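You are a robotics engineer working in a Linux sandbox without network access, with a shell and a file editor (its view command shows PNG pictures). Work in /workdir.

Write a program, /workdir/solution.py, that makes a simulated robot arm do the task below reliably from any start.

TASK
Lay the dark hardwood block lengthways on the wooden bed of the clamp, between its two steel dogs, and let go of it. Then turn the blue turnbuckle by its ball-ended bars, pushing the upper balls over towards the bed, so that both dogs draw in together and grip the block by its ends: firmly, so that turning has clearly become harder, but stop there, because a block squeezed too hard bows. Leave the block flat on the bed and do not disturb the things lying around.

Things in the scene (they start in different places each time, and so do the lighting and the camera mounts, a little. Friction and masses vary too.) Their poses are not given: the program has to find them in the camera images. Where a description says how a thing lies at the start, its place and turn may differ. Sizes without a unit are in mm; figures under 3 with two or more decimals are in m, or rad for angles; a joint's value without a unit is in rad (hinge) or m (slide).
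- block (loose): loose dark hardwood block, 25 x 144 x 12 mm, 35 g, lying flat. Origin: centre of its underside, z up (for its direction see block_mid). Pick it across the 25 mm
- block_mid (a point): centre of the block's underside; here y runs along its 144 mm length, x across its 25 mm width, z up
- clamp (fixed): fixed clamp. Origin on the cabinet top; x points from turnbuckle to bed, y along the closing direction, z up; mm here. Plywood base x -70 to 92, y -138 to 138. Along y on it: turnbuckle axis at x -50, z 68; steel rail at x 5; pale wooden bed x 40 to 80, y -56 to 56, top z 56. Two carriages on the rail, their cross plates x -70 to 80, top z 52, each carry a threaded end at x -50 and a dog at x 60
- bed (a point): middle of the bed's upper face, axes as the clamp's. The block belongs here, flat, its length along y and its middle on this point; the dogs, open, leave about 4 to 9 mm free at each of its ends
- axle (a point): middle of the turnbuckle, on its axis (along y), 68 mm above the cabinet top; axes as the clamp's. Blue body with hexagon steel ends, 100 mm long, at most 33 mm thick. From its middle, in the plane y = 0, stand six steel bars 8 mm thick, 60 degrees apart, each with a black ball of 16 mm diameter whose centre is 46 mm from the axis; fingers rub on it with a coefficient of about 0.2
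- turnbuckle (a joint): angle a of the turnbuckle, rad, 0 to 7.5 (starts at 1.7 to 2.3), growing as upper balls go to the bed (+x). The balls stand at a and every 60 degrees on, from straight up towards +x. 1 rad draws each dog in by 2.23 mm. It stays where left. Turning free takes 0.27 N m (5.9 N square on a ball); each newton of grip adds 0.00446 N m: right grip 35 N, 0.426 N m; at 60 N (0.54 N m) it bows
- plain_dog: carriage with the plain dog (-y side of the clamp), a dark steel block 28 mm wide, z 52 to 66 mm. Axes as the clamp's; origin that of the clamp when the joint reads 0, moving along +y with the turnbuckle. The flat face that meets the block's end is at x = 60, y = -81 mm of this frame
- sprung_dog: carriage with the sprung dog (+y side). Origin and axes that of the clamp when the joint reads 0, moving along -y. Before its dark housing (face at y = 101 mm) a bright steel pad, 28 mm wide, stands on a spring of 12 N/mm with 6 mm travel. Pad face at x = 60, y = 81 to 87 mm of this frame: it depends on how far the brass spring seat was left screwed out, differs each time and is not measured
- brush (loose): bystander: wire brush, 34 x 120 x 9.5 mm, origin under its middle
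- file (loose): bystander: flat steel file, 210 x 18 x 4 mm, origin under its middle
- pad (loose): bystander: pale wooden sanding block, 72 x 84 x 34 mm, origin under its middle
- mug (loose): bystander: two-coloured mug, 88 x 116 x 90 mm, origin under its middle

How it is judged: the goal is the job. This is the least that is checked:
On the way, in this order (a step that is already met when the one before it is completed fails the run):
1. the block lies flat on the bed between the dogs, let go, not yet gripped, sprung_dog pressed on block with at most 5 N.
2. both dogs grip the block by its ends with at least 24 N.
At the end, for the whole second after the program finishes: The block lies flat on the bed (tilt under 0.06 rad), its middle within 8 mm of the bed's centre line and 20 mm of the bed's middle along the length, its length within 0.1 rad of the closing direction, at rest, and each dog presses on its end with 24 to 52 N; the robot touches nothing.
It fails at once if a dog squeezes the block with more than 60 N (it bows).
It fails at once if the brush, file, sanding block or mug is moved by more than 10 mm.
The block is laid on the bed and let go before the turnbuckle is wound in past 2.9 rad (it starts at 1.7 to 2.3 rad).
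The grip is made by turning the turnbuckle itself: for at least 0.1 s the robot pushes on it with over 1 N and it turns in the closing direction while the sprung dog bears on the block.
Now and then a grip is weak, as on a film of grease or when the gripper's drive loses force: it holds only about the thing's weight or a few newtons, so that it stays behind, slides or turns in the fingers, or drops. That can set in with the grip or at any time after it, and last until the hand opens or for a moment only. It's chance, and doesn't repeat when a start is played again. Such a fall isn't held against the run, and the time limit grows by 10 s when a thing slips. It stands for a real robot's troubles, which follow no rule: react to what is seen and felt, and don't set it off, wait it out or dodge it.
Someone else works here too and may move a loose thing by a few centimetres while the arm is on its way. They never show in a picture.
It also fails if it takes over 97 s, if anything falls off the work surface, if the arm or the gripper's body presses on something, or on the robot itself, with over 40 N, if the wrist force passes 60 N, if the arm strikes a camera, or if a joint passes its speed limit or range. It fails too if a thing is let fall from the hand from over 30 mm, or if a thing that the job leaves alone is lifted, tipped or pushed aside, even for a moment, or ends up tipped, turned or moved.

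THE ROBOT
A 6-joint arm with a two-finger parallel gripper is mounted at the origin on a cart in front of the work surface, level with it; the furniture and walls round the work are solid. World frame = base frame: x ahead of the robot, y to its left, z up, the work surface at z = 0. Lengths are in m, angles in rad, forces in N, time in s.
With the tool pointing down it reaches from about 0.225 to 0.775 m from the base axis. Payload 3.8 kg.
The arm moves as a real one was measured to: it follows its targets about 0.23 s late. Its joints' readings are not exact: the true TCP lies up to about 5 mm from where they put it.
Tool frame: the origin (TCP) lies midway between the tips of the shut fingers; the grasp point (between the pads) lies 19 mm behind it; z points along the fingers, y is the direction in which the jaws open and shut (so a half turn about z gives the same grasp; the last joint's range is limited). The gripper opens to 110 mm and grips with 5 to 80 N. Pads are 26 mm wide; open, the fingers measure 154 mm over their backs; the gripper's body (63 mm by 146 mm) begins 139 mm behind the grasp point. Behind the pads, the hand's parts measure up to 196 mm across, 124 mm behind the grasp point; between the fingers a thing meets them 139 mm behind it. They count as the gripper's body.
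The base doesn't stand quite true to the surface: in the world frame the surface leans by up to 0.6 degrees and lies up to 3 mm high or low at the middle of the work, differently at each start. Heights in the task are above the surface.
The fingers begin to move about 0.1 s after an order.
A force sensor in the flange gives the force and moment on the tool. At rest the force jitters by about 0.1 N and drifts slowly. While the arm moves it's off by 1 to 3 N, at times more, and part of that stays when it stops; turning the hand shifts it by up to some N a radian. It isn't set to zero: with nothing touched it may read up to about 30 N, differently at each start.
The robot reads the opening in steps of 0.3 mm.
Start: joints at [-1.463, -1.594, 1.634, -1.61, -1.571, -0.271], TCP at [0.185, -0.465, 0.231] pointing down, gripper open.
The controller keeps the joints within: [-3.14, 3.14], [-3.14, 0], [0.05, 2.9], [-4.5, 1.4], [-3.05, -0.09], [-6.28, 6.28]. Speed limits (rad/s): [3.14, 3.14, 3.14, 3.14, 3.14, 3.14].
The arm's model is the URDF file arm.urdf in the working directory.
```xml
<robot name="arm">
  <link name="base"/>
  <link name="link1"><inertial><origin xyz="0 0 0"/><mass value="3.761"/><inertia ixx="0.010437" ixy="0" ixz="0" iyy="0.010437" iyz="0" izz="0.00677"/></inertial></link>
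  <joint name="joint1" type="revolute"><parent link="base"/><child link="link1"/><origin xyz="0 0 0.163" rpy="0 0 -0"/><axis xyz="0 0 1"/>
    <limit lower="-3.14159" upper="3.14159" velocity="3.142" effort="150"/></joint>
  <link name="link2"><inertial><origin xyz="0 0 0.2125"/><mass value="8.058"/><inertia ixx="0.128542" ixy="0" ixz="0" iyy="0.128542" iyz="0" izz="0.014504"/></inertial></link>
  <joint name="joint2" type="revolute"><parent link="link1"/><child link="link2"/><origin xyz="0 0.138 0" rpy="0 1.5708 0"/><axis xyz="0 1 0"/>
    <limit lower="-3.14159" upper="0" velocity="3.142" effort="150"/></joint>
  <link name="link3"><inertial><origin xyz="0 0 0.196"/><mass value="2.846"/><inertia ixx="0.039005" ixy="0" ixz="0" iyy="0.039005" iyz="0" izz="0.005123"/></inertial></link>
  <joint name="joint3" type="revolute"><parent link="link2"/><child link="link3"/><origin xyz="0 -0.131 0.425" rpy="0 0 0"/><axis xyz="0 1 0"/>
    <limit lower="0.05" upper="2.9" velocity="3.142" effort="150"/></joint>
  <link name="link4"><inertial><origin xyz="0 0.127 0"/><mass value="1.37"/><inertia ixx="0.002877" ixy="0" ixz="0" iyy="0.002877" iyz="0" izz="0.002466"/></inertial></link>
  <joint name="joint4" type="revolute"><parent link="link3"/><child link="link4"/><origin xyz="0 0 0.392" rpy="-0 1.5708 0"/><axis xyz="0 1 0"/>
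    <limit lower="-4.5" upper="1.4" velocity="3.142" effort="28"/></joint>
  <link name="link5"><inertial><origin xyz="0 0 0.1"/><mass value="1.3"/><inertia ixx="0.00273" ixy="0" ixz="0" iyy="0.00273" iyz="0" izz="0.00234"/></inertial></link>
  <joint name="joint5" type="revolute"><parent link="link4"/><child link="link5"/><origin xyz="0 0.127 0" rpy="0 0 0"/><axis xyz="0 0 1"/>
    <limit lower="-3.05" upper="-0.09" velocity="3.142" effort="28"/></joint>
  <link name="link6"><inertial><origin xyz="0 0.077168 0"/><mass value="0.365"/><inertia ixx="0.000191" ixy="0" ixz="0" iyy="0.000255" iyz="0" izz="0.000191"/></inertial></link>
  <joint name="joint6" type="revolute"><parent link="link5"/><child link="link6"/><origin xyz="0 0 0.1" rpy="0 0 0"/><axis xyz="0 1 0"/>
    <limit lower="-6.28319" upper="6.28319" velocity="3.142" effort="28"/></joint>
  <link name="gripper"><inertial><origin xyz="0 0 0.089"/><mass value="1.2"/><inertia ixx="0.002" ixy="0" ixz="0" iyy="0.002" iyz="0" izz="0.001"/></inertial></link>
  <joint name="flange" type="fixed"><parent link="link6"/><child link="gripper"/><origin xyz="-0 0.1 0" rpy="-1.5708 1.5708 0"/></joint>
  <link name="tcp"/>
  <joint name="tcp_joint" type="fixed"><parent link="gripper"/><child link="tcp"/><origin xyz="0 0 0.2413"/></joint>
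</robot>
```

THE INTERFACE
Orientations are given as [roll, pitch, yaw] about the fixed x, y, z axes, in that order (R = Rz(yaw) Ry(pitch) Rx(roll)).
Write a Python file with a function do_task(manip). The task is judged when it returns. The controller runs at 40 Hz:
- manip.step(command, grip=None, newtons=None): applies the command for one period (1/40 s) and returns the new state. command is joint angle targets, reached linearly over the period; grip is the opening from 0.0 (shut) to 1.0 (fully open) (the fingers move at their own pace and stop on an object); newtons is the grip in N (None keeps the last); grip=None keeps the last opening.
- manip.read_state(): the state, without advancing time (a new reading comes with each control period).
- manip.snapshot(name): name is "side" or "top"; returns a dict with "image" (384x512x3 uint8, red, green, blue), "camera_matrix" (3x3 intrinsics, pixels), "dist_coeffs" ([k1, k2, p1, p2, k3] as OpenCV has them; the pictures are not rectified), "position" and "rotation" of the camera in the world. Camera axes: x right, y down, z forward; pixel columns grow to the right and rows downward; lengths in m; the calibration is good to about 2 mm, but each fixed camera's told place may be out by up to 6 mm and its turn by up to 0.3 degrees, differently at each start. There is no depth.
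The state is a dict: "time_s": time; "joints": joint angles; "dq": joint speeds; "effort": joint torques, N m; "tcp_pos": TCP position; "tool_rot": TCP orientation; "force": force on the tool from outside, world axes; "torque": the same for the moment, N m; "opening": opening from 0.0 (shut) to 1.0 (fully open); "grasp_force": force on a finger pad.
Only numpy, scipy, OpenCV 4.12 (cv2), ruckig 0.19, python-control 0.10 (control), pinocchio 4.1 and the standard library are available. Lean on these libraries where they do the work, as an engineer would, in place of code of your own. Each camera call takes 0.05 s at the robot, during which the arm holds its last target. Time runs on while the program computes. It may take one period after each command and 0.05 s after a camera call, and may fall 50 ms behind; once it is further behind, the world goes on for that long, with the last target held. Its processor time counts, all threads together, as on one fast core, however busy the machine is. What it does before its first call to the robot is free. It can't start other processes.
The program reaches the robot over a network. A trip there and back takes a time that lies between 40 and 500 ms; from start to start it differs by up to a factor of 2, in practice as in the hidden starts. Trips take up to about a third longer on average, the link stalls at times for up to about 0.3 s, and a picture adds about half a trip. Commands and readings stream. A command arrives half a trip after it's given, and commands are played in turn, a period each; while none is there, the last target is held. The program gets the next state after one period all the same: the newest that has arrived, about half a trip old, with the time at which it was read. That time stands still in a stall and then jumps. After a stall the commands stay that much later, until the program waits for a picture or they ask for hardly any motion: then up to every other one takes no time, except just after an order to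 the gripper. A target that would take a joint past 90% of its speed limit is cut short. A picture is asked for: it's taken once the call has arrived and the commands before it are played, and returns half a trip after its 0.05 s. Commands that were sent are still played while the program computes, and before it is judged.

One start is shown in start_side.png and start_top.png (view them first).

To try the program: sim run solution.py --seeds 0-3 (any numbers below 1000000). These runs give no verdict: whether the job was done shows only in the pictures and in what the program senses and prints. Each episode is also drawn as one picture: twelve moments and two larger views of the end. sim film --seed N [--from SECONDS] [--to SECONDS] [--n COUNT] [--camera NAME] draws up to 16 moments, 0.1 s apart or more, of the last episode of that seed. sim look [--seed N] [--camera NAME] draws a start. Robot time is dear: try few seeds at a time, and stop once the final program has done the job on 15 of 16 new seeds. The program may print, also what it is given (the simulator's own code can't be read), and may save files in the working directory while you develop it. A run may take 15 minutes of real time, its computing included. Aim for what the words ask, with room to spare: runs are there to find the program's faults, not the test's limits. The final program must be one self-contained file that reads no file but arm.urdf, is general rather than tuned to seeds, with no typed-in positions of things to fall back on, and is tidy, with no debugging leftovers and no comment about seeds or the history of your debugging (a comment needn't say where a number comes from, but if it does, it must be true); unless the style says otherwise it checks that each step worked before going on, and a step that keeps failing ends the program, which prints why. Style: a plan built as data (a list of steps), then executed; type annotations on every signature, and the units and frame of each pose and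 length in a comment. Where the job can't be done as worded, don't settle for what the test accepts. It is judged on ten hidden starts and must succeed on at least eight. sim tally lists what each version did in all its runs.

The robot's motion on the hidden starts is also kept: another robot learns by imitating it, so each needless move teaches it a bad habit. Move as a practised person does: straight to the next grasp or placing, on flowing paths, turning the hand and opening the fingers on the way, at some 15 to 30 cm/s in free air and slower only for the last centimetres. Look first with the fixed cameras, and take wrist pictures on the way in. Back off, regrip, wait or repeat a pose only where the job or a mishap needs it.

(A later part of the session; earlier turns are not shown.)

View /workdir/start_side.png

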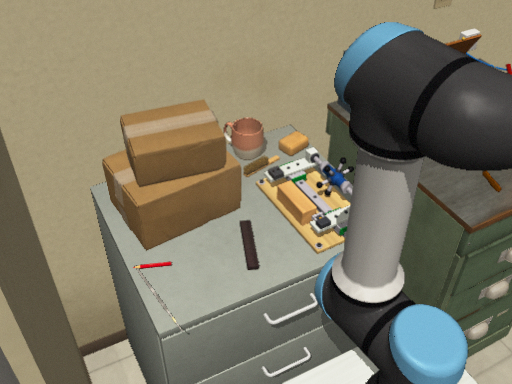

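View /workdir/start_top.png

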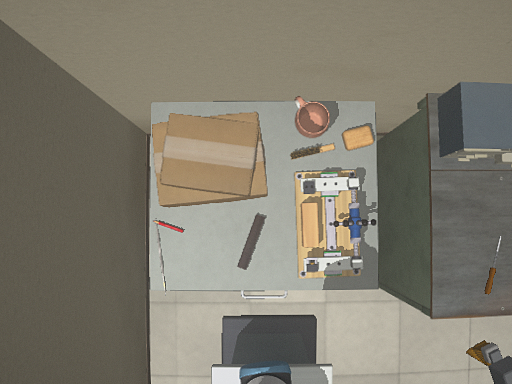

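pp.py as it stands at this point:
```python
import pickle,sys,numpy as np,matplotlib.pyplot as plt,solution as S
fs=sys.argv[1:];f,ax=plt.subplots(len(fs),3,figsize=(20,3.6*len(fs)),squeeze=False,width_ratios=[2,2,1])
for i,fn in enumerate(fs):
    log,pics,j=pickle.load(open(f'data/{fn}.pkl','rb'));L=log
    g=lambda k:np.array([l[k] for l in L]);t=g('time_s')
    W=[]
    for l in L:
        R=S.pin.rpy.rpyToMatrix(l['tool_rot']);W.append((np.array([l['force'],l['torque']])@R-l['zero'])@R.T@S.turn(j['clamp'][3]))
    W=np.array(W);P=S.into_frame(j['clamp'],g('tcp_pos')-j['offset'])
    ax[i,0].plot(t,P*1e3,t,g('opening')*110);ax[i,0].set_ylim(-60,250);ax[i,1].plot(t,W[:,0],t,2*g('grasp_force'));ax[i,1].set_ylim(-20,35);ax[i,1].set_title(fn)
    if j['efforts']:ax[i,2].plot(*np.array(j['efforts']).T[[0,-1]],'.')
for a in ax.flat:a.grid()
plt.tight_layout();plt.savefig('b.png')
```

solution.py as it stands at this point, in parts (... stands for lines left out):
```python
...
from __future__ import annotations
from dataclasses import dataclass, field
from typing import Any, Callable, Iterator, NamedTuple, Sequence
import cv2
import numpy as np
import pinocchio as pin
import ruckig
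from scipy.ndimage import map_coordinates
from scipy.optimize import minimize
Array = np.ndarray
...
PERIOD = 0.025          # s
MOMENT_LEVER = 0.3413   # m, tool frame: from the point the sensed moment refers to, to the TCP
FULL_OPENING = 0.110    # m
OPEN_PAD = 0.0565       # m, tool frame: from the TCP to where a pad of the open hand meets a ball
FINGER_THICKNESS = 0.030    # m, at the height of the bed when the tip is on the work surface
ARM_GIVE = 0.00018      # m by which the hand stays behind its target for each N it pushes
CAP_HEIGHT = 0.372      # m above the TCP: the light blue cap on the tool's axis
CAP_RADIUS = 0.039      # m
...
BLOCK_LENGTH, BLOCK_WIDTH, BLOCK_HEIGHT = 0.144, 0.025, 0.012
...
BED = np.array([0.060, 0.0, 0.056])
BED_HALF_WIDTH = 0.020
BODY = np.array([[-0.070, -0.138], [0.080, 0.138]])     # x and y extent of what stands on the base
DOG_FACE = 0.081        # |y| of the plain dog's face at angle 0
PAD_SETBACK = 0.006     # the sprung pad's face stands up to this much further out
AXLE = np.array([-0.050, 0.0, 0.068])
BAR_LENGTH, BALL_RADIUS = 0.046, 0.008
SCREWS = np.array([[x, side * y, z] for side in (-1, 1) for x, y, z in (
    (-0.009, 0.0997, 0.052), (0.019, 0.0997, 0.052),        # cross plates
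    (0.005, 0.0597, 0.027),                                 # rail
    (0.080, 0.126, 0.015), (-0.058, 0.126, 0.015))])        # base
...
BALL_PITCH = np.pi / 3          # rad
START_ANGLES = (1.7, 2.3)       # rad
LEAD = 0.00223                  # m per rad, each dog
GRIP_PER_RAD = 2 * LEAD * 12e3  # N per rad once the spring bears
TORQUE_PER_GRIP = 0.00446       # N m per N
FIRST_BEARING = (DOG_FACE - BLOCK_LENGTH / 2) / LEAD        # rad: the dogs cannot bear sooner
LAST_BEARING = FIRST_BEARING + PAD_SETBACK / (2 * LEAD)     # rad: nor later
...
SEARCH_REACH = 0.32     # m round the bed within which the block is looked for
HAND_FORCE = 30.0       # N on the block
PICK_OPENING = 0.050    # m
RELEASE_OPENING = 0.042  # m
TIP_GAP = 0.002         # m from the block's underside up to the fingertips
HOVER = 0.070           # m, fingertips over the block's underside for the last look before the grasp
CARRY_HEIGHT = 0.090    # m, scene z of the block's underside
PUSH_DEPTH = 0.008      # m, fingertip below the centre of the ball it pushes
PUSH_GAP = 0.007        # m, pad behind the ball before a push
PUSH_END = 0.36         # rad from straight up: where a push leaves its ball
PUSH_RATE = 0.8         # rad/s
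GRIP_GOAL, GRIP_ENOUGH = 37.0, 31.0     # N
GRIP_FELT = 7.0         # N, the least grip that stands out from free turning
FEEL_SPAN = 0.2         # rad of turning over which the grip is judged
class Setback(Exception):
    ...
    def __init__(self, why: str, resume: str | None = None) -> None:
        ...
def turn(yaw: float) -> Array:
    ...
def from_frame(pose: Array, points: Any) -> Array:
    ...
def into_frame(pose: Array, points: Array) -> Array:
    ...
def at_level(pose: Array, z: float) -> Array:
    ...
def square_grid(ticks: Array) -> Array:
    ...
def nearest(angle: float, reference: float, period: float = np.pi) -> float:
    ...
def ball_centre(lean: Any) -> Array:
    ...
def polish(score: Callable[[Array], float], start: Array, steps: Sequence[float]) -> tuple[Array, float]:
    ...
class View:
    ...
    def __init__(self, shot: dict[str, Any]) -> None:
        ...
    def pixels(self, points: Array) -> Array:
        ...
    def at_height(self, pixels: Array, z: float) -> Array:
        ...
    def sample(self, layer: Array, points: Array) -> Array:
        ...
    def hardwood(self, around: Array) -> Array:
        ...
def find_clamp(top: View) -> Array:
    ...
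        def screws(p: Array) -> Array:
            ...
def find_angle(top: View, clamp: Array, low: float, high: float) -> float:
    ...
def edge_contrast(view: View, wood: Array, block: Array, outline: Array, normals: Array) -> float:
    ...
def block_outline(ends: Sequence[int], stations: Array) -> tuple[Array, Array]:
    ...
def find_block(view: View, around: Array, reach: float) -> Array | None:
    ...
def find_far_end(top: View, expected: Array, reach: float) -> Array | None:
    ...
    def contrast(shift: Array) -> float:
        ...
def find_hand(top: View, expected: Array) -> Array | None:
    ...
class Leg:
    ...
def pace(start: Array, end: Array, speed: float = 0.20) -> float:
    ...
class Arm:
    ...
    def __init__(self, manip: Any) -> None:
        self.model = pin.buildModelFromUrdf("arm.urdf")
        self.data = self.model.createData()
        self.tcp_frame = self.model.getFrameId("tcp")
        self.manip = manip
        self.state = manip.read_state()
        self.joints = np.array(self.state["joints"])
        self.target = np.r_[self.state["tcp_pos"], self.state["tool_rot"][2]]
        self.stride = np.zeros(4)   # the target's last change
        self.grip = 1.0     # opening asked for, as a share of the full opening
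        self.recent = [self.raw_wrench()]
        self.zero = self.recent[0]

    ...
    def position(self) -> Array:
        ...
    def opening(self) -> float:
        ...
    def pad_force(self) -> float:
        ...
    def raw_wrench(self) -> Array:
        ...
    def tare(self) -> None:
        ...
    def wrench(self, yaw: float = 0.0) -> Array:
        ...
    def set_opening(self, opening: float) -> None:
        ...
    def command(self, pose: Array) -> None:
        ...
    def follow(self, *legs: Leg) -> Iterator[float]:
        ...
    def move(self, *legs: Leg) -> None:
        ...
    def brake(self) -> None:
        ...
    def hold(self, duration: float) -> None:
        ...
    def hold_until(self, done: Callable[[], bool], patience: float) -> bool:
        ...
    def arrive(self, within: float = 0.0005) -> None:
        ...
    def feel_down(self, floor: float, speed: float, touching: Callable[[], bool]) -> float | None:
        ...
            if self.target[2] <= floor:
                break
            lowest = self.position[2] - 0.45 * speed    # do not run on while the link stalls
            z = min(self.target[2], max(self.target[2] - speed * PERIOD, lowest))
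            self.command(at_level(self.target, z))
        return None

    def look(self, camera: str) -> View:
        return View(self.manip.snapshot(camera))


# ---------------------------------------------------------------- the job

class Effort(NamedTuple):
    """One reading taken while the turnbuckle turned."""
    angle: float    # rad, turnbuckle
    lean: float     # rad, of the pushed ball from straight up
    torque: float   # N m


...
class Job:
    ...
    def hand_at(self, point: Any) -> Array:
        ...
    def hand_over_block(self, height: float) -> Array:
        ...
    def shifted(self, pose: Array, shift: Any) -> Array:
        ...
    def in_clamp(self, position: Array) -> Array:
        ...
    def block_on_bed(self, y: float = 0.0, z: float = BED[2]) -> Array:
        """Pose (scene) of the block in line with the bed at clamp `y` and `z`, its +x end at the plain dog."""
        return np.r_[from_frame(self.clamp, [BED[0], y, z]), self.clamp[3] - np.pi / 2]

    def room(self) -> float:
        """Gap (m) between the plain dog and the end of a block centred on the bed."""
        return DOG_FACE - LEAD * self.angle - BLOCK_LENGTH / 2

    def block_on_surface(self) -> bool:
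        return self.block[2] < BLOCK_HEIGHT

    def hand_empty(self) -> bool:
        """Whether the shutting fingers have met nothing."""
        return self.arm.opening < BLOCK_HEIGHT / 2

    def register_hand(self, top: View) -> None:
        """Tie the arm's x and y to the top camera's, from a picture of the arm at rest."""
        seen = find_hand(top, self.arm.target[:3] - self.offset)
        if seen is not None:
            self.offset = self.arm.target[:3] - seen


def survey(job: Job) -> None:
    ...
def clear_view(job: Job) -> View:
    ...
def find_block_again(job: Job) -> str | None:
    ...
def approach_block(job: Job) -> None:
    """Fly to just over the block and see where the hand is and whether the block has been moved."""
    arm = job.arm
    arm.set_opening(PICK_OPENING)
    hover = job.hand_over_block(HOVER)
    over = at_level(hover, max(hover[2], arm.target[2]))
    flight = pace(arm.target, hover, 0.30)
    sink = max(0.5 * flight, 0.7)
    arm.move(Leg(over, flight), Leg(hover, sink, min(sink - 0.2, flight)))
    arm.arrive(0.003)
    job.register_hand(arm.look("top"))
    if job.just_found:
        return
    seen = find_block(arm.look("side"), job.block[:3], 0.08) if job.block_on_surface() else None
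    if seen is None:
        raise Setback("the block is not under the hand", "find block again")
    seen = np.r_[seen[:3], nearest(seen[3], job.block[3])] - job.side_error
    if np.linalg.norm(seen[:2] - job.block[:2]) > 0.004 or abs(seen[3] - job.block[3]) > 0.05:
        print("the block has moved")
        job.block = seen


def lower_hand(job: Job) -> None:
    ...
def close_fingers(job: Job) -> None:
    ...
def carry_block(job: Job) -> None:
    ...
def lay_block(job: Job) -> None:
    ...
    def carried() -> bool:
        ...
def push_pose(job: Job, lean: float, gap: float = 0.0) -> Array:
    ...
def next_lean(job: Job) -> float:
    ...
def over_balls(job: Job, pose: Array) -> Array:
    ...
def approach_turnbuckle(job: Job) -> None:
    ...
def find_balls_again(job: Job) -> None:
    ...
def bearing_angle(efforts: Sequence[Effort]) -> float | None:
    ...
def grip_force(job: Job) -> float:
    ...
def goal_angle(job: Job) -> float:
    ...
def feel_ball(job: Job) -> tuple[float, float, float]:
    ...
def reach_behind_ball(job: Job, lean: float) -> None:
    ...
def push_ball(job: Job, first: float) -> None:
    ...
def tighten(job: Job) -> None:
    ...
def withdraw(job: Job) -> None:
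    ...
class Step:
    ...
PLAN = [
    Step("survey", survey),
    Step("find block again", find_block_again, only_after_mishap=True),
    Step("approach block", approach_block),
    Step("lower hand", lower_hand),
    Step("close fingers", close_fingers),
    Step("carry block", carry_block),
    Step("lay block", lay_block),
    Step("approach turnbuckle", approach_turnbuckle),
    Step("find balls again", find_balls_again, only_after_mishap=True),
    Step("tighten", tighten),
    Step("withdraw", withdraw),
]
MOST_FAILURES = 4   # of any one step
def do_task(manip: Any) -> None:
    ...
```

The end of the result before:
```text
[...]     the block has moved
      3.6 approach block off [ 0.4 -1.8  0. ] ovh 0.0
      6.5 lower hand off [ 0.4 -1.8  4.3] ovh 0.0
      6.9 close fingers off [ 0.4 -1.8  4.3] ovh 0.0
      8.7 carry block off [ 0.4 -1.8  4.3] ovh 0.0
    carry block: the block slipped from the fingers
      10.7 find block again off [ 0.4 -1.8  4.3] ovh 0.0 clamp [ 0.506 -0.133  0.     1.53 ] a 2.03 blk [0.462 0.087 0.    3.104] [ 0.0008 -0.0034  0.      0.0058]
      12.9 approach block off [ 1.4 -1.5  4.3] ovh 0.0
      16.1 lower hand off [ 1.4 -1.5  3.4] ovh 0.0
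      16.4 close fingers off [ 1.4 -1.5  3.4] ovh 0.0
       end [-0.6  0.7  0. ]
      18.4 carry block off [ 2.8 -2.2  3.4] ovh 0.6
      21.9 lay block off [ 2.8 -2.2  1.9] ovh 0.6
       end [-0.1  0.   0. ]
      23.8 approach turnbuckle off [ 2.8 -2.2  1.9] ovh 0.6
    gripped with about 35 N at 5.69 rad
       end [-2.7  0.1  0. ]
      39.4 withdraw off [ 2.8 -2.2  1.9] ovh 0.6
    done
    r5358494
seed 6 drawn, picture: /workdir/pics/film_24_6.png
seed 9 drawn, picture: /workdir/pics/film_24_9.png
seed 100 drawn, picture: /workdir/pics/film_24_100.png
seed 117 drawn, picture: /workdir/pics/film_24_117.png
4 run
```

```bash
cd /workdir; python - <<'E'
import pickle,numpy as np
l,p,j=pickle.load(open('data/r5220799.pkl','rb'))
for s in l:
    if 17.2<s['time_s']<18.8:print(s['time_s'],s['tag'],s['tcp_pos'].round(4),round(s['opening']*110,1),round(s['grasp_force'],2),(s['force']-s['zero'][0]).round(1))
E
python pp.py r5220799 r5358494 r5112958
```

View /workdir/b.png

```text
17.225 lower hand [ 0.5083 -0.1229  0.0684] 50.1 0.0 [-0.4 -0.3 -0.3]
17.25 lower hand [ 0.5083 -0.1229  0.0676] 50.1 0.0 [ 0.2 -0.  -0.1]
17.2667 lower hand [ 0.5083 -0.1229  0.0671] 50.1 0.0 [-0.1  0.1 -0.2]
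17.3 lower hand [ 0.5083 -0.1229  0.0662] 50.1 0.0 [-0.5  0.1 -0.1]
17.325 lower hand [ 0.5082 -0.1229  0.0657] 50.1 0.0 [-0.3  0.2 -0.5]
17.3417 lower hand [ 0.5082 -0.1229  0.0654] 50.1 0.0 [-0.1  0.1 -0.3]
17.3667 lower hand [ 0.5082 -0.1229  0.065 ] 50.1 0.0 [-0.1 -0.2  0. ]
17.4 lower hand [ 0.5082 -0.1229  0.0647] 50.1 0.0 [ 0.2  0.1 -0. ]
17.4167 lower hand [ 0.5082 -0.1229  0.0645] 50.1 0.0 [ 0.2 -0.  -0.3]
17.45 close fingers [ 0.5082 -0.1229  0.0643] 50.1 0.0 [ 0.1 -0.1 -0.1]
17.4667 close fingers [ 0.5082 -0.1229  0.0642] 50.1 0.0 [ 0.4 -0.2 -0.1]
17.4917 close fingers [ 0.5082 -0.1229  0.064 ] 50.1 0.0 [ 0.7  0.  -0. ]
17.5167 close fingers [ 0.5082 -0.1229  0.0639] 50.1 0.0 [ 0.1 -0.   0. ]
17.55 close fingers [ 0.5083 -0.1229  0.0638] 50.1 0.0 [ 0.4  0.1 -0.1]
17.575 close fingers [ 0.5083 -0.1229  0.0638] 50.1 0.0 [ 0.4 -0.1  0. ]
17.6 close fingers [ 0.5083 -0.1229  0.0637] 49.5 0.0 [-0.  -0.3 -0.1]
17.6167 close fingers [ 0.5083 -0.1229  0.0637] 46.9 0.0 [-0.  -0.1 -0.3]
17.65 close fingers [ 0.5083 -0.1229  0.0636] 38.6 0.0 [-0.1 -0.1 -0. ]
17.675 close fingers [ 0.5083 -0.1229  0.0636] 30.3 0.0 [-0.1 -0.2 -0.1]
17.6917 close fingers [ 0.5083 -0.1229  0.0636] 24.0 2.94 [-0.2  0.   0.1]
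17.725 close fingers [ 0.5083 -0.1229  0.0636] 22.5 29.99 [ 0.2 -0.   0.1]
17.75 carry block [ 0.5083 -0.1229  0.0636] 22.5 29.99 [ 0.3 -0.2  0.2]
17.775 carry block [ 0.5083 -0.1229  0.0636] 22.5 29.99 [0.3 0.1 0.8]
17.8 carry block [ 0.5083 -0.1229  0.0636] 22.5 29.99 [ 0.2 -0.1  0.7]
17.825 carry block [ 0.5083 -0.1229  0.0636] 22.5 29.99 [0.2 0.1 0.8]
17.85 carry block [ 0.5083 -0.1229  0.0636] 22.5 29.99 [-0.3  0.   0.7]
17.875 carry block [ 0.5083 -0.1229  0.0636] 22.5 29.99 [-0.1  0.2  0.8]
17.8917 carry block [ 0.5083 -0.1229  0.0636] 22.2 22.27 [ 0.1 -0.1  0.2]
17.925 carry block [ 0.5083 -0.1229  0.0636] 23.7 6.64 [ 0.1 -0.4  0.4]
17.95 carry block [ 0.5083 -0.1229  0.0636] 24.6 2.74 [ 0.1  0.1 -0. ]
17.9667 carry block [ 0.5083 -0.1229  0.0636] 24.6 1.62 [ 0.2 -0.2 -0.1]
17.9917 carry block [ 0.5082 -0.1229  0.0637] 24.6 1.12 [-0.1  0.1 -0.3]
18.0167 carry block [ 0.5082 -0.1229  0.0637] 24.6 0.97 [ 0.1  0.  -0.3]
18.05 carry block [ 0.5082 -0.1229  0.064 ] 24.6 0.9 [ 0.4  0.1 -0.5]
18.0667 carry block [ 0.5082 -0.1229  0.0642] 24.6 0.89 [ 0.  -0.1 -0.1]
18.0917 carry block [ 0.5082 -0.1229  0.0645] 24.6 0.88 [ 0.  -0.  -0.6]
18.125 carry block [ 0.5082 -0.1229  0.0651] 24.6 0.88 [ 0.4 -0.2 -0.5]
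18.15 carry block [ 0.5082 -0.1229  0.0657] 24.6 0.88 [ 0.4 -0.4 -0.7]
18.175 carry block [ 0.5083 -0.1228  0.0663] 24.6 0.88 [ 0.1 -0.5 -0.4]
18.2 carry block [ 0.5083 -0.1228  0.0671] 24.6 0.88 [ 0.1 -0.1 -0.3]
18.225 carry block [ 0.5084 -0.1228  0.068 ] 24.6 0.88 [-0.1 -0.2 -0.9]
18.25 carry block [ 0.5085 -0.1228  0.069 ] 24.6 0.88 [-0.2 -0.6 -0.7]
18.2667 carry block [ 0.5087 -0.1229  0.0698] 24.6 0.88 [-0.  -0.6 -0.8]
18.2917 carry block [ 0.5089 -0.1229  0.071 ] 24.6 0.88 [ 0.4 -0.3 -0.6]
18.325 carry block [ 0.5092 -0.1229  0.0727] 24.6 0.88 [-0.5 -0.1 -0.8]
18.3417 carry block [ 0.5095 -0.1229  0.0736] 24.6 0.87 [-0.7 -0.9 -0.8]
18.375 carry block [ 0.51   -0.123   0.0755] 24.3 0.86 [-0.2 -0.1 -0.8]
18.4 carry block [ 0.5104 -0.1231  0.077 ] 23.7 0.77 [ 0.6 -0.2  0.1]
18.425 carry block [ 0.5109 -0.1232  0.0785] 21.1 0.16 [ 0.1  0.5 -0.5]
18.45 carry block [ 0.5115 -0.1233  0.0801] 13.3 0.0 [ 0.2 -0.3 -0.2]
18.4667 carry block [ 0.5118 -0.1234  0.0811] 9.2 0.0 [ 0.1  0.2 -0.5]
18.4917 carry block [ 0.5123 -0.1235  0.0827] 5.6 0.0 [ 0.1 -0.  -0.2]
18.525 carry block [ 0.513  -0.1237  0.0846] 2.7 0.0 [0.6 0.8 0.2]
18.5417 carry block [ 0.5134 -0.1238  0.0856] 1.8 0.0 [ 0.   0.1 -0.4]
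18.5667 carry block [ 0.5139 -0.1239  0.087 ] 1.2 0.0 [ 0.5  0.1 -0.4]
18.5917 carry block [ 0.5144 -0.124   0.0883] 0.6 0.0 [ 0.7 -0.1  0.1]
18.625 carry block [ 0.5149 -0.1241  0.0899] 0.6 0.0 [ 0.5 -0.1 -0.3]
18.65 carry block [ 0.5153 -0.1241  0.091 ] 0.6 0.0 [ 0.4 -0.4 -0.3]
18.6667 carry block [ 0.5155 -0.1242  0.0917] 0.6 0.0 [ 0.3 -0.5 -0.2]
18.6917 carry block [ 0.5157 -0.1242  0.0927] 0.6 0.0 [ 0.5 -0.3  0.1]
18.7167 find block again [ 0.516  -0.1242  0.0935] 0.6 0.0 [ 0.9 -0.5 -0.2]
18.7417 find block again [ 0.5162 -0.1243  0.0943] 0.6 0.0 [ 0.5 -0.7 -0.1]
18.7667 find block again [ 0.5163 -0.1243  0.0949] 0.6 0.0 [ 0.3 -0.4 -0.5]
18.7917 find block again [ 0.5165 -0.1243  0.0955] 0.6 0.0 [ 0.1 -0.3  0.3]
```

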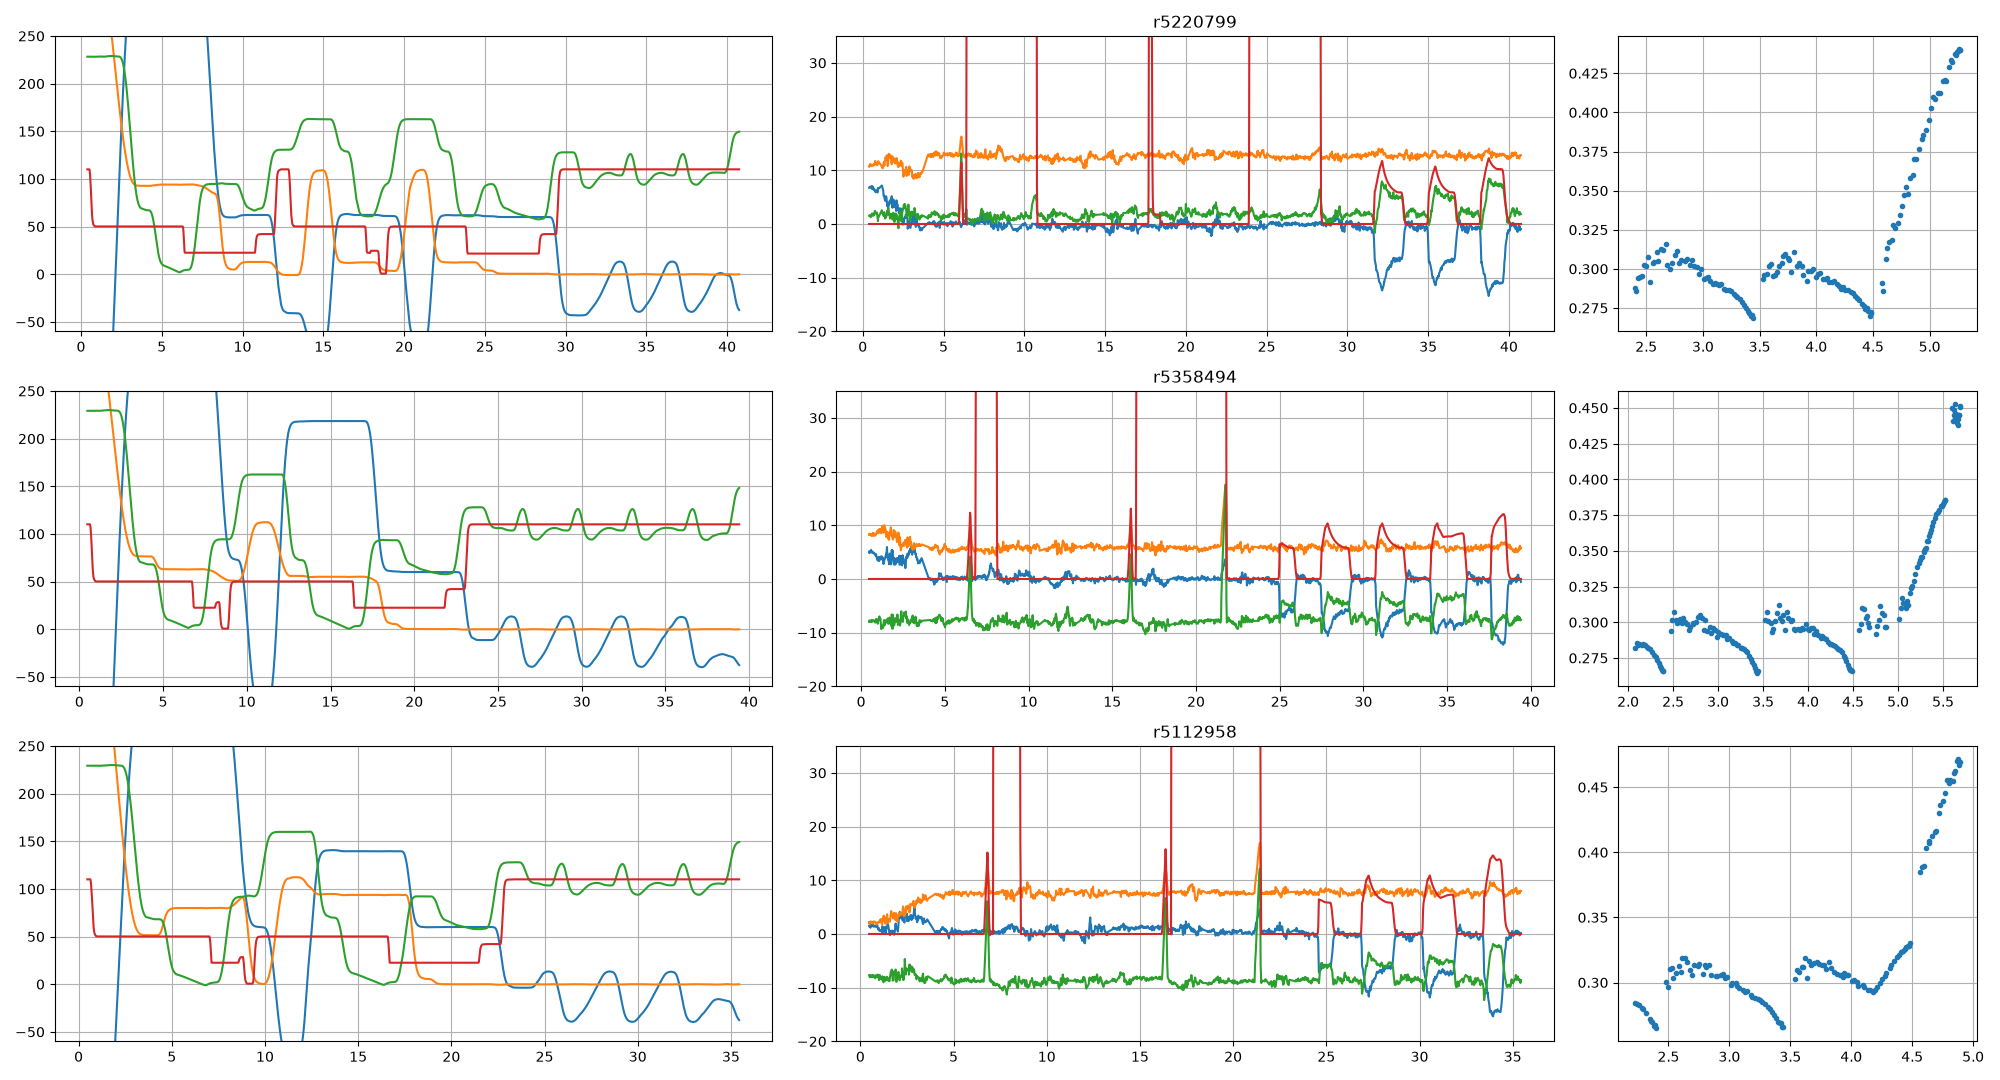

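```bash
cd /workdir; python - <<'E'
s=open('solution.py').read()
def R(a,b):
    global s
    assert s.count(a)==1,a
    s=s.replace(a,b)
R("pace(arm.target, hover, 0.30)","pace(arm.target, hover, 0.26)")
R('''        if seen is not None:
            self.offset = self.arm.target[:3] - seen
''','''        if seen is None:
            print("the wrist's cap is not to be seen; keeping the last offset")
        else:
            self.offset = self.arm.target[:3] - seen
''')
R('''    def block_on_surface(self) -> bool:
''','''    def block_on_surface(self) -> bool:
        """Whether the block was last seen on the work surface rather than on the bed."""
''')
R('''    def look(self, camera: str) -> View:
''','''    def look(self, camera: str) -> View:
        """A picture from the named camera, taken once the commands so far are played."""
''')
R('''self.state["tool_rot"][2]]
''','''self.state["tool_rot"][2]]   # pose, arm frame
''')
R('''# ---------------------------------------------------------------- the job
''','''# ---------------------------------------------------------------- the job
# Hand poses below are in the arm frame, things' poses in the scene frame, bare points in the clamp frame; all in m.
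''')
open('solution.py','w').write(s)
E
awk 'length>120{print FILENAME": "FNR}' solution.py; python -m pyflakes solution.py 2>&1 | head; sed -n 1,330p solution.py; sim run solution.py --seeds 2000-2007
```

```text
"""Lay the hardwood block on the clamp's bed and wind the turnbuckle until it is firmly gripped.

Units are m, rad, N and s throughout.  Frames:
  scene  the world as the top camera tells it, z measured from the work surface
  arm    the world as the joint readings tell it: arm = scene + Job.offset
  clamp  x from turnbuckle to bed, y along the closing direction, z up from the work surface
  block  origin under its middle, x along its length, z up
A pose is [x, y, z, yaw].  The hand always points straight down; its yaw is that of the tool's x axis.
"""
from __future__ import annotations

from dataclasses import dataclass, field
from typing import Any, Callable, Iterator, NamedTuple, Sequence

import cv2
import numpy as np
import pinocchio as pin
import ruckig
from scipy.ndimage import map_coordinates
from scipy.optimize import minimize

Array = np.ndarray

# Robot
PERIOD = 0.025          # s
MOMENT_LEVER = 0.3413   # m, tool frame: from the point the sensed moment refers to, to the TCP
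FULL_OPENING = 0.110    # m
OPEN_PAD = 0.0565       # m, tool frame: from the TCP to where a pad of the open hand meets a ball
FINGER_THICKNESS = 0.030    # m, at the height of the bed when the tip is on the work surface
ARM_GIVE = 0.00018      # m by which the hand stays behind its target for each N it pushes
CAP_HEIGHT = 0.372      # m above the TCP: the light blue cap on the tool's axis
CAP_RADIUS = 0.039      # m

# Block (m, block frame)
BLOCK_LENGTH, BLOCK_WIDTH, BLOCK_HEIGHT = 0.144, 0.025, 0.012

# Clamp (m, clamp frame)
BED = np.array([0.060, 0.0, 0.056])
BED_HALF_WIDTH = 0.020
BODY = np.array([[-0.070, -0.138], [0.080, 0.138]])     # x and y extent of what stands on the base
DOG_FACE = 0.081        # |y| of the plain dog's face at angle 0
PAD_SETBACK = 0.006     # the sprung pad's face stands up to this much further out
AXLE = np.array([-0.050, 0.0, 0.068])
BAR_LENGTH, BALL_RADIUS = 0.046, 0.008
SCREWS = np.array([[x, side * y, z] for side in (-1, 1) for x, y, z in (
    (-0.009, 0.0997, 0.052), (0.019, 0.0997, 0.052),        # cross plates
    (0.005, 0.0597, 0.027),                                 # rail
    (0.080, 0.126, 0.015), (-0.058, 0.126, 0.015))])        # base

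# Turnbuckle
BALL_PITCH = np.pi / 3          # rad
START_ANGLES = (1.7, 2.3)       # rad
LEAD = 0.00223                  # m per rad, each dog
GRIP_PER_RAD = 2 * LEAD * 12e3  # N per rad once the spring bears
TORQUE_PER_GRIP = 0.00446       # N m per N
FIRST_BEARING = (DOG_FACE - BLOCK_LENGTH / 2) / LEAD        # rad: the dogs cannot bear sooner
LAST_BEARING = FIRST_BEARING + PAD_SETBACK / (2 * LEAD)     # rad: nor later

# How the job is done
SEARCH_REACH = 0.32     # m round the bed within which the block is looked for
HAND_FORCE = 30.0       # N on the block
PICK_OPENING = 0.050    # m
RELEASE_OPENING = 0.042  # m
TIP_GAP = 0.002         # m from the block's underside up to the fingertips
HOVER = 0.070           # m, fingertips over the block's underside for the last look before the grasp
CARRY_HEIGHT = 0.090    # m, scene z of the block's underside
PUSH_DEPTH = 0.008      # m, fingertip below the centre of the ball it pushes
PUSH_GAP = 0.007        # m, pad behind the ball before a push
PUSH_END = 0.36         # rad from straight up: where a push leaves its ball
PUSH_RATE = 0.8         # rad/s
GRIP_GOAL, GRIP_ENOUGH = 37.0, 31.0     # N
GRIP_FELT = 7.0         # N, the least grip that stands out from free turning
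FEEL_SPAN = 0.2         # rad of turning over which the grip is judged


class Setback(Exception):
    """A step did not work; the plan may go on from the step named `resume`."""

    def __init__(self, why: str, resume: str | None = None) -> None:
        super().__init__(why)
        self.resume = resume


# ---------------------------------------------------------------- geometry

def turn(yaw: float) -> Array:
    """Rotation matrix about z."""
    return pin.rpy.rpyToMatrix(0.0, 0.0, float(yaw))


def from_frame(pose: Array, points: Any) -> Array:
    """Points (m) given in the frame at `pose`, in the frame that `pose` is given in."""
    return np.asarray(points) @ turn(pose[3]).T + pose[:3]


def into_frame(pose: Array, points: Array) -> Array:
    """The inverse of from_frame."""
    return (points - pose[:3]) @ turn(pose[3])


def at_level(pose: Array, z: float) -> Array:
    """`pose` with its z (m) replaced."""
    return np.r_[pose[:2], z, pose[3]]


def square_grid(ticks: Array) -> Array:
    """Rows and columns of points (m) with x and y from `ticks` and z = 0."""
    x, y = np.meshgrid(ticks, ticks)
    return np.stack([x, y, np.zeros_like(x)], axis=-1)


def nearest(angle: float, reference: float, period: float = np.pi) -> float:
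    """`angle` plus as many periods as bring it closest to `reference`."""
    return angle + period * round((reference - angle) / period)


def ball_centre(lean: Any) -> Array:
    """Centre (m, clamp frame) of a ball that leans by `lean` from straight up towards the bed."""
    return AXLE + BAR_LENGTH * np.stack([np.sin(lean), np.zeros_like(lean), np.cos(lean)], axis=-1)


def polish(score: Callable[[Array], float], start: Array, steps: Sequence[float]) -> tuple[Array, float]:
    """The local maximum of `score` near `start`, and its value."""
    simplex = np.vstack([np.zeros(len(steps)), np.eye(len(steps))])
    fit = minimize(lambda u: -score(start + u * steps), simplex[0], method="Nelder-Mead",
                   options={"initial_simplex": simplex, "xatol": 0.05, "fatol": np.inf})
    return start + fit.x * steps, -fit.fun


# ---------------------------------------------------------------- seeing

class View:
    """One picture with its calibration."""

    def __init__(self, shot: dict[str, Any]) -> None:
        self.red, self.green, self.blue = cv2.split(np.asarray(shot["image"], np.float32))
        self.grey = (self.red + self.green + self.blue) / 3
        self.matrix = np.asarray(shot["camera_matrix"])
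        self.distortion = np.asarray(shot["dist_coeffs"])
        self.position = np.asarray(shot["position"])    # m, scene
        self.rotation = pin.rpy.rpyToMatrix(np.asarray(shot["rotation"]))

    def pixels(self, points: Array) -> Array:
        """Column and row of points (m, scene)."""
        rays = (points.reshape(-1, 3) - self.position) @ self.rotation
        found, _ = cv2.projectPoints(rays, np.zeros(3), np.zeros(3), self.matrix, self.distortion)
        return found.reshape(*points.shape[:-1], 2)

    def at_height(self, pixels: Array, z: float) -> Array:
        """The points (m, scene) at height `z` that the pixels show."""
        flat = cv2.undistortPoints(pixels.reshape(-1, 1, 2).astype(float), self.matrix, self.distortion)
        rays = np.c_[flat[:, 0], np.ones(len(flat))] @ self.rotation.T
        return self.position + rays * ((z - self.position[2]) / rays[:, 2:])

    def sample(self, layer: Array, points: Array) -> Array:
        """Values of an image-sized layer at points (m, scene)."""
        return map_coordinates(layer, np.moveaxis(self.pixels(points)[..., ::-1], -1, 0), order=1)

    def hardwood(self, around: Array) -> Array:
        """From 0 to 1, how much each pixel has the block's dark red-brown colour, in light or shade.

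        The colours are first balanced on whatever is nearly grey near the point `around` (m, scene).
        """
        near = square_grid(np.linspace(-0.15, 0.15, 30)).reshape(-1, 3) + around
        colours = np.stack([self.sample(layer, near) for layer in (self.red, self.green, self.blue)], axis=1)
        greys = colours[colours.min(axis=1) > np.maximum(0.72 * colours.max(axis=1), 80)]
        cast = np.median(greys / greys[:, 1:2], axis=0) if len(greys) else np.ones(3)
        red, green, blue = self.red / float(cast[0]), self.green, self.blue / float(cast[2])
        redness = (red - green - 2 * np.maximum(green - blue - 6, 0)) / (self.grey + 15)
        wood = np.clip((redness - 0.02) / 0.06, 0, 1) * np.clip((180 - self.grey) / 30, 0, 1) * (red < 1.9 * green + 10)
        return cv2.GaussianBlur(wood, (0, 0), 0.8)


def find_clamp(top: View) -> Array:
    """The clamp's pose (scene): roughly from the blue turnbuckle, then exactly from the screw heads."""
    blue = ((top.blue > 1.3 * top.red + 25) & (top.blue > 1.25 * top.green)).astype(np.uint8)
    blue = cv2.morphologyEx(blue, cv2.MORPH_OPEN, np.ones((3, 3), np.uint8))
    count, labels = cv2.connectedComponents(cv2.dilate(blue, np.ones((9, 9), np.uint8)))
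    spots = np.minimum(cv2.GaussianBlur(top.grey, (0, 0), 2.0) - cv2.GaussianBlur(top.grey, (0, 0), 0.9), 45.0)
    shifts = square_grid(np.linspace(-0.008, 0.008, 9)).reshape(-1, 1, 3)
    best, best_score = None, 0.0
    for label in range(1, count):
        rows, columns = np.nonzero((labels == label) & (blue > 0))
        if not 100 < len(rows) < 700:
            continue
        body = top.at_height(np.c_[columns, rows], AXLE[2])
        centre, sides, degrees = cv2.minAreaRect(body[:, :2].astype(np.float32))
        across = np.radians(degrees) + (np.pi / 2 if sides[0] > sides[1] else 0.0)
        for yaw in np.add.outer([across, across + np.pi], np.arange(-0.16, 0.161, 0.02)).ravel():
            pose = np.r_[np.r_[centre, AXLE[2]] - turn(yaw) @ AXLE, yaw]
            scores = top.sample(spots, from_frame(pose, SCREWS) + shifts).mean(axis=1)
            if scores.max() > best_score:
                best, best_score = pose + np.r_[shifts[scores.argmax(), 0], 0.0], scores.max()
    if best is not None:
        def screws(p: Array) -> Array:
            return top.sample(spots, from_frame(np.insert(p, 2, 0.0), SCREWS))
        fit, _ = polish(lambda p: screws(p).mean(), best[[0, 1, 3]], [0.001, 0.001, 0.01])
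        if np.count_nonzero(screws(fit) > 8.0) >= 7:
            return np.insert(fit, 2, 0.0)
    raise Setback("the clamp is not to be seen", "survey")


def find_angle(top: View, clamp: Array, low: float, high: float) -> float:
    """The turnbuckle's angle between `low` and `high` that puts the upper balls on the darkest pixels."""
    brightness = cv2.GaussianBlur(np.maximum(np.maximum(top.red, top.green), top.blue), (0, 0), 1.5)
    angles = np.arange(low, high, 0.01)
    leans = angles[:, None] + BALL_PITCH * np.arange(6)
    weights = np.clip(np.cos(leans) / 0.5, 0, 1)
    means = np.average(top.sample(brightness, from_frame(clamp, ball_centre(leans))), axis=1, weights=weights)
    if means.min() > 0.85 * means.max():
        raise Setback("the turnbuckle's balls are not to be seen")
    return float(angles[means.argmin()])


def edge_contrast(view: View, wood: Array, block: Array, outline: Array, normals: Array) -> float:
    """From 0 to 1, how well points of the outline (m, block frame) of a block at pose `block` (scene) fit."""
    facing = normals @ into_frame(block, view.position) > 0
    edge = outline + np.outer(~facing, [0.0, 0.0, BLOCK_HEIGHT])
    inside, outside = view.sample(wood, from_frame(block, [edge - 0.003 * normals, edge + 0.003 * normals]))
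    return float(np.mean(inside - outside))


def block_outline(ends: Sequence[int], stations: Array) -> tuple[Array, Array]:
    """Points and outward normals (m, block frame) on the given ends, and on both sides at x = `stations`."""
    rows = [[end * BLOCK_LENGTH / 2, y, 0, end, 0, 0] for end in ends for y in np.linspace(-0.008, 0.008, 7)]
    rows += [[x, side * BLOCK_WIDTH / 2, 0, 0, side, 0] for side in (-1, 1) for x in stations]
    table = np.array(rows)
    return table[:, :3], table[:, 3:]


def find_block(view: View, around: Array, reach: float) -> Array | None:
    """Pose (scene) of the block lying within `reach` of the point `around` (scene) and at its height."""
    cell, wood = 0.004, view.hardwood(around)
    grid = square_grid(np.arange(-reach - 0.08, reach + 0.08, cell)) + around
    ground = view.sample(wood, grid + [0.0, 0.0, BLOCK_HEIGHT / 2])
    patch = square_grid(cell * np.arange(-22, 23))
    candidates = []
    for yaw in np.arange(0, np.pi, 0.1):
        beyond = np.max(np.abs(patch @ turn(yaw))[..., :2] - [BLOCK_LENGTH / 2, BLOCK_WIDTH / 2], axis=-1)
        inside, rim = beyond < 0, (beyond > 0.004) & (beyond < 0.014)
        match = cv2.filter2D(ground, -1, inside / inside.sum() - rim / rim.sum(), borderType=cv2.BORDER_CONSTANT)
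        candidates.append((match.max(), *grid.reshape(-1, 3)[match.argmax(), :2], yaw))
    outline = block_outline((-1, 1), np.linspace(-0.066, 0.066, 14))
    fit, contrast = polish(lambda p: edge_contrast(view, wood, np.insert(p, 2, around[2]), *outline),
                           np.array(max(candidates)[1:]), [0.002, 0.002, 0.03])
    return np.insert(fit, 2, around[2]) if contrast > 0.3 else None


def find_far_end(top: View, expected: Array, reach: float) -> Array | None:
    """Shift (m, block frame) of the block from the pose `expected` (scene), told from its +x end alone."""
    wood = top.hardwood(expected[:3])
    outline = block_outline((1,), BLOCK_LENGTH / 2 - np.linspace(0.004, 0.012, 3))

    def contrast(shift: Array) -> float:
        return edge_contrast(top, wood, np.r_[from_frame(expected, [*shift, 0.0]), expected[3]], *outline)

    trials = [np.array([x, y]) for x in np.arange(-reach, reach, 0.003) for y in np.arange(-0.009, 0.01, 0.003)]
    shift, best = polish(contrast, max(trials, key=contrast), [0.001, 0.001])
    return np.r_[shift, 0.0] if best > 0.4 else None


def find_hand(top: View, expected: Array) -> Array | None:
    """The TCP (m, scene) near `expected`, told from the round cap on top of the wrist."""
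    cap = expected + [0.0, 0.0, CAP_HEIGHT]
    radius = CAP_RADIUS * top.matrix[0, 0] / (top.position[2] - cap[2])     # pixels
    pale_blue = (top.red < 0.82 * top.blue) & (top.green > 0.72 * top.blue) & (top.blue > 70)
    mask = cv2.morphologyEx(pale_blue.astype(np.uint8), cv2.MORPH_OPEN, np.ones((3, 3), np.uint8))
    for contour in cv2.findContours(mask, cv2.RETR_EXTERNAL, cv2.CHAIN_APPROX_NONE)[0]:
        moments = cv2.moments(cv2.convexHull(contour))
        if 0.8 < moments["m00"] / (np.pi * radius ** 2) < 1.2:
            seen = top.at_height(np.array([moments["m10"], moments["m01"]]) / moments["m00"], cap[2])[0]
            if np.linalg.norm(seen - cap) < 0.025:
                return expected + seen - cap
    return None


# ---------------------------------------------------------------- moving

@dataclass(frozen=True)
class Leg:
    """A minimum-jerk move to `pose` (arm frame) that begins `overlap` s before the last one ends."""
    pose: Array
    duration: float
    overlap: float = 0.0


def pace(start: Array, end: Array, speed: float = 0.20) -> float:
    """Time for a leg between two poses at a mean `speed` (m/s), longer when it is short or turns far."""
    return max(0.35 + np.linalg.norm(end[:3] - start[:3]) / speed, 0.9 * abs(end[3] - start[3]))


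class Arm:
    """Streams hand poses (arm frame) to the robot and keeps what it reports."""

    def __init__(self, manip: Any) -> None:
        self.model = pin.buildModelFromUrdf("arm.urdf")
        self.data = self.model.createData()
        self.tcp_frame = self.model.getFrameId("tcp")
        self.manip = manip
        self.state = manip.read_state()
        self.joints = np.array(self.state["joints"])
        self.target = np.r_[self.state["tcp_pos"], self.state["tool_rot"][2]]   # pose, arm frame
        self.stride = np.zeros(4)   # the target's last change
        self.grip = 1.0     # opening asked for, as a share of the full opening
        self.recent = [self.raw_wrench()]
        self.zero = self.recent[0]

    @property
    def position(self) -> Array:
        """TCP (m, arm frame) as last reported."""
        return np.array(self.state["tcp_pos"])

    @property
    def opening(self) -> float:
        """Gap between the pads, m."""
        return self.state["opening"] * FULL_OPENING

    @property
    def pad_force(self) -> float:
        """Mean of the forces on the two pads, N."""
        return self.state["grasp_force"]

    def raw_wrench(self) -> Array:
        """Rows force (N) and moment (N m), arm axes, with the sensor's offset."""
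        return np.array([self.state["force"], self.state["torque"]])

    def tare(self) -> None:
        """Take the last few readings as the sensor's zero; it holds until the hand is turned."""
        self.zero = np.mean(self.recent, axis=0)

seed 2000: ran (30.27 s, 0.09 s of it while the program computed)
  peaks (forces smoothed over 0.04 s; joint_speed as a share of its limit): {'wrist_N': 16.19, 'joint_speed': 0.46}; upsets: ['block was moved 18 mm at 2.4 s']
  printed:
    the block has moved
    gripped with about 35 N at 5.84 rad
    done
seed 2001: ran (33.03 s, 0.08 s of it while the program computed)
  peaks (forces smoothed over 0.04 s; joint_speed as a share of its limit): {'wrist_N': 13.34, 'joint_speed': 0.38}
  printed:
    gripped with about 35 N at 5.75 rad
    done
seed 2002: ran (26.45 s, 0.09 s of it while the program computed)
  peaks (forces smoothed over 0.04 s; joint_speed as a share of its limit): {'wrist_N': 16.49, 'joint_speed': 0.34}
  printed:
    gripped with about 35 N at 4.77 rad
    done
seed 2003: ran (28.12 s, 0.09 s of it while the program computed)
  peaks (forces smoothed over 0.04 s; joint_speed as a share of its limit): {'wrist_N': 17.08, 'joint_speed': 0.36}
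  printed:
    gripped with about 35 N at 4.89 rad
    done
seed 2004: ran (32.25 s, 0.11 s of it while the program computed)
  peaks (forces smoothed over 0.04 s; joint_speed as a share of its limit): {'wrist_N': 18.81, 'joint_speed': 0.37}; upsets: ['block was moved 35 mm at 2.8 s']
  printed:
    the block has moved
    gripped with about 35 N at 6.02 rad
    done
seed 2005: ran (28.78 s, 0.08 s of it while the program computed)
  peaks (forces smoothed over 0.04 s; joint_speed as a share of its limit): {'wrist_N': 15.29, 'joint_speed': 0.37}; upsets: ['block was moved 27 mm at 3.0 s']
  printed:
    the block has moved
    gripped with about 35 N at 5.32 rad
    done
seed 2006: ran (32.46 s, 0.09 s of it while the program computed)
  peaks (forces smoothed over 0.04 s; joint_speed as a share of its limit): {'wrist_N': 20.47, 'joint_speed': 0.38}; upsets: ['block was moved 24 mm at 3.0 s']
  printed:
    the block has moved
    gripped with about 35 N at 5.74 rad
    done
seed 2007: ran (28.8 s, 0.07 s of it while the program computed)
  peaks (forces smoothed over 0.04 s; joint_speed as a share of its limit): {'wrist_N': 22.26, 'joint_speed': 0.36}; upsets: ['block was moved 34 mm at 2.6 s']
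  printed:
    the block has moved
    gripped with about 37 N at 5.09 rad
    done
seed 2000 drawn, picture: /workdir/pics/film_32_2000.png
seed 2001 drawn, picture: /workdir/pics/film_32_2001.png
seed 2002 drawn, picture: /workdir/pics/film_32_2002.png
seed 2003 drawn, picture: /workdir/pics/film_32_2003.png
seed 2004 drawn, picture: /workdir/pics/film_32_2004.png
seed 2005 drawn, picture: /workdir/pics/film_32_2005.png
seed 2006 drawn, picture: /workdir/pics/film_32_2006.png
seed 2007 drawn, picture: /workdir/pics/film_32_2007.png
8 run
```

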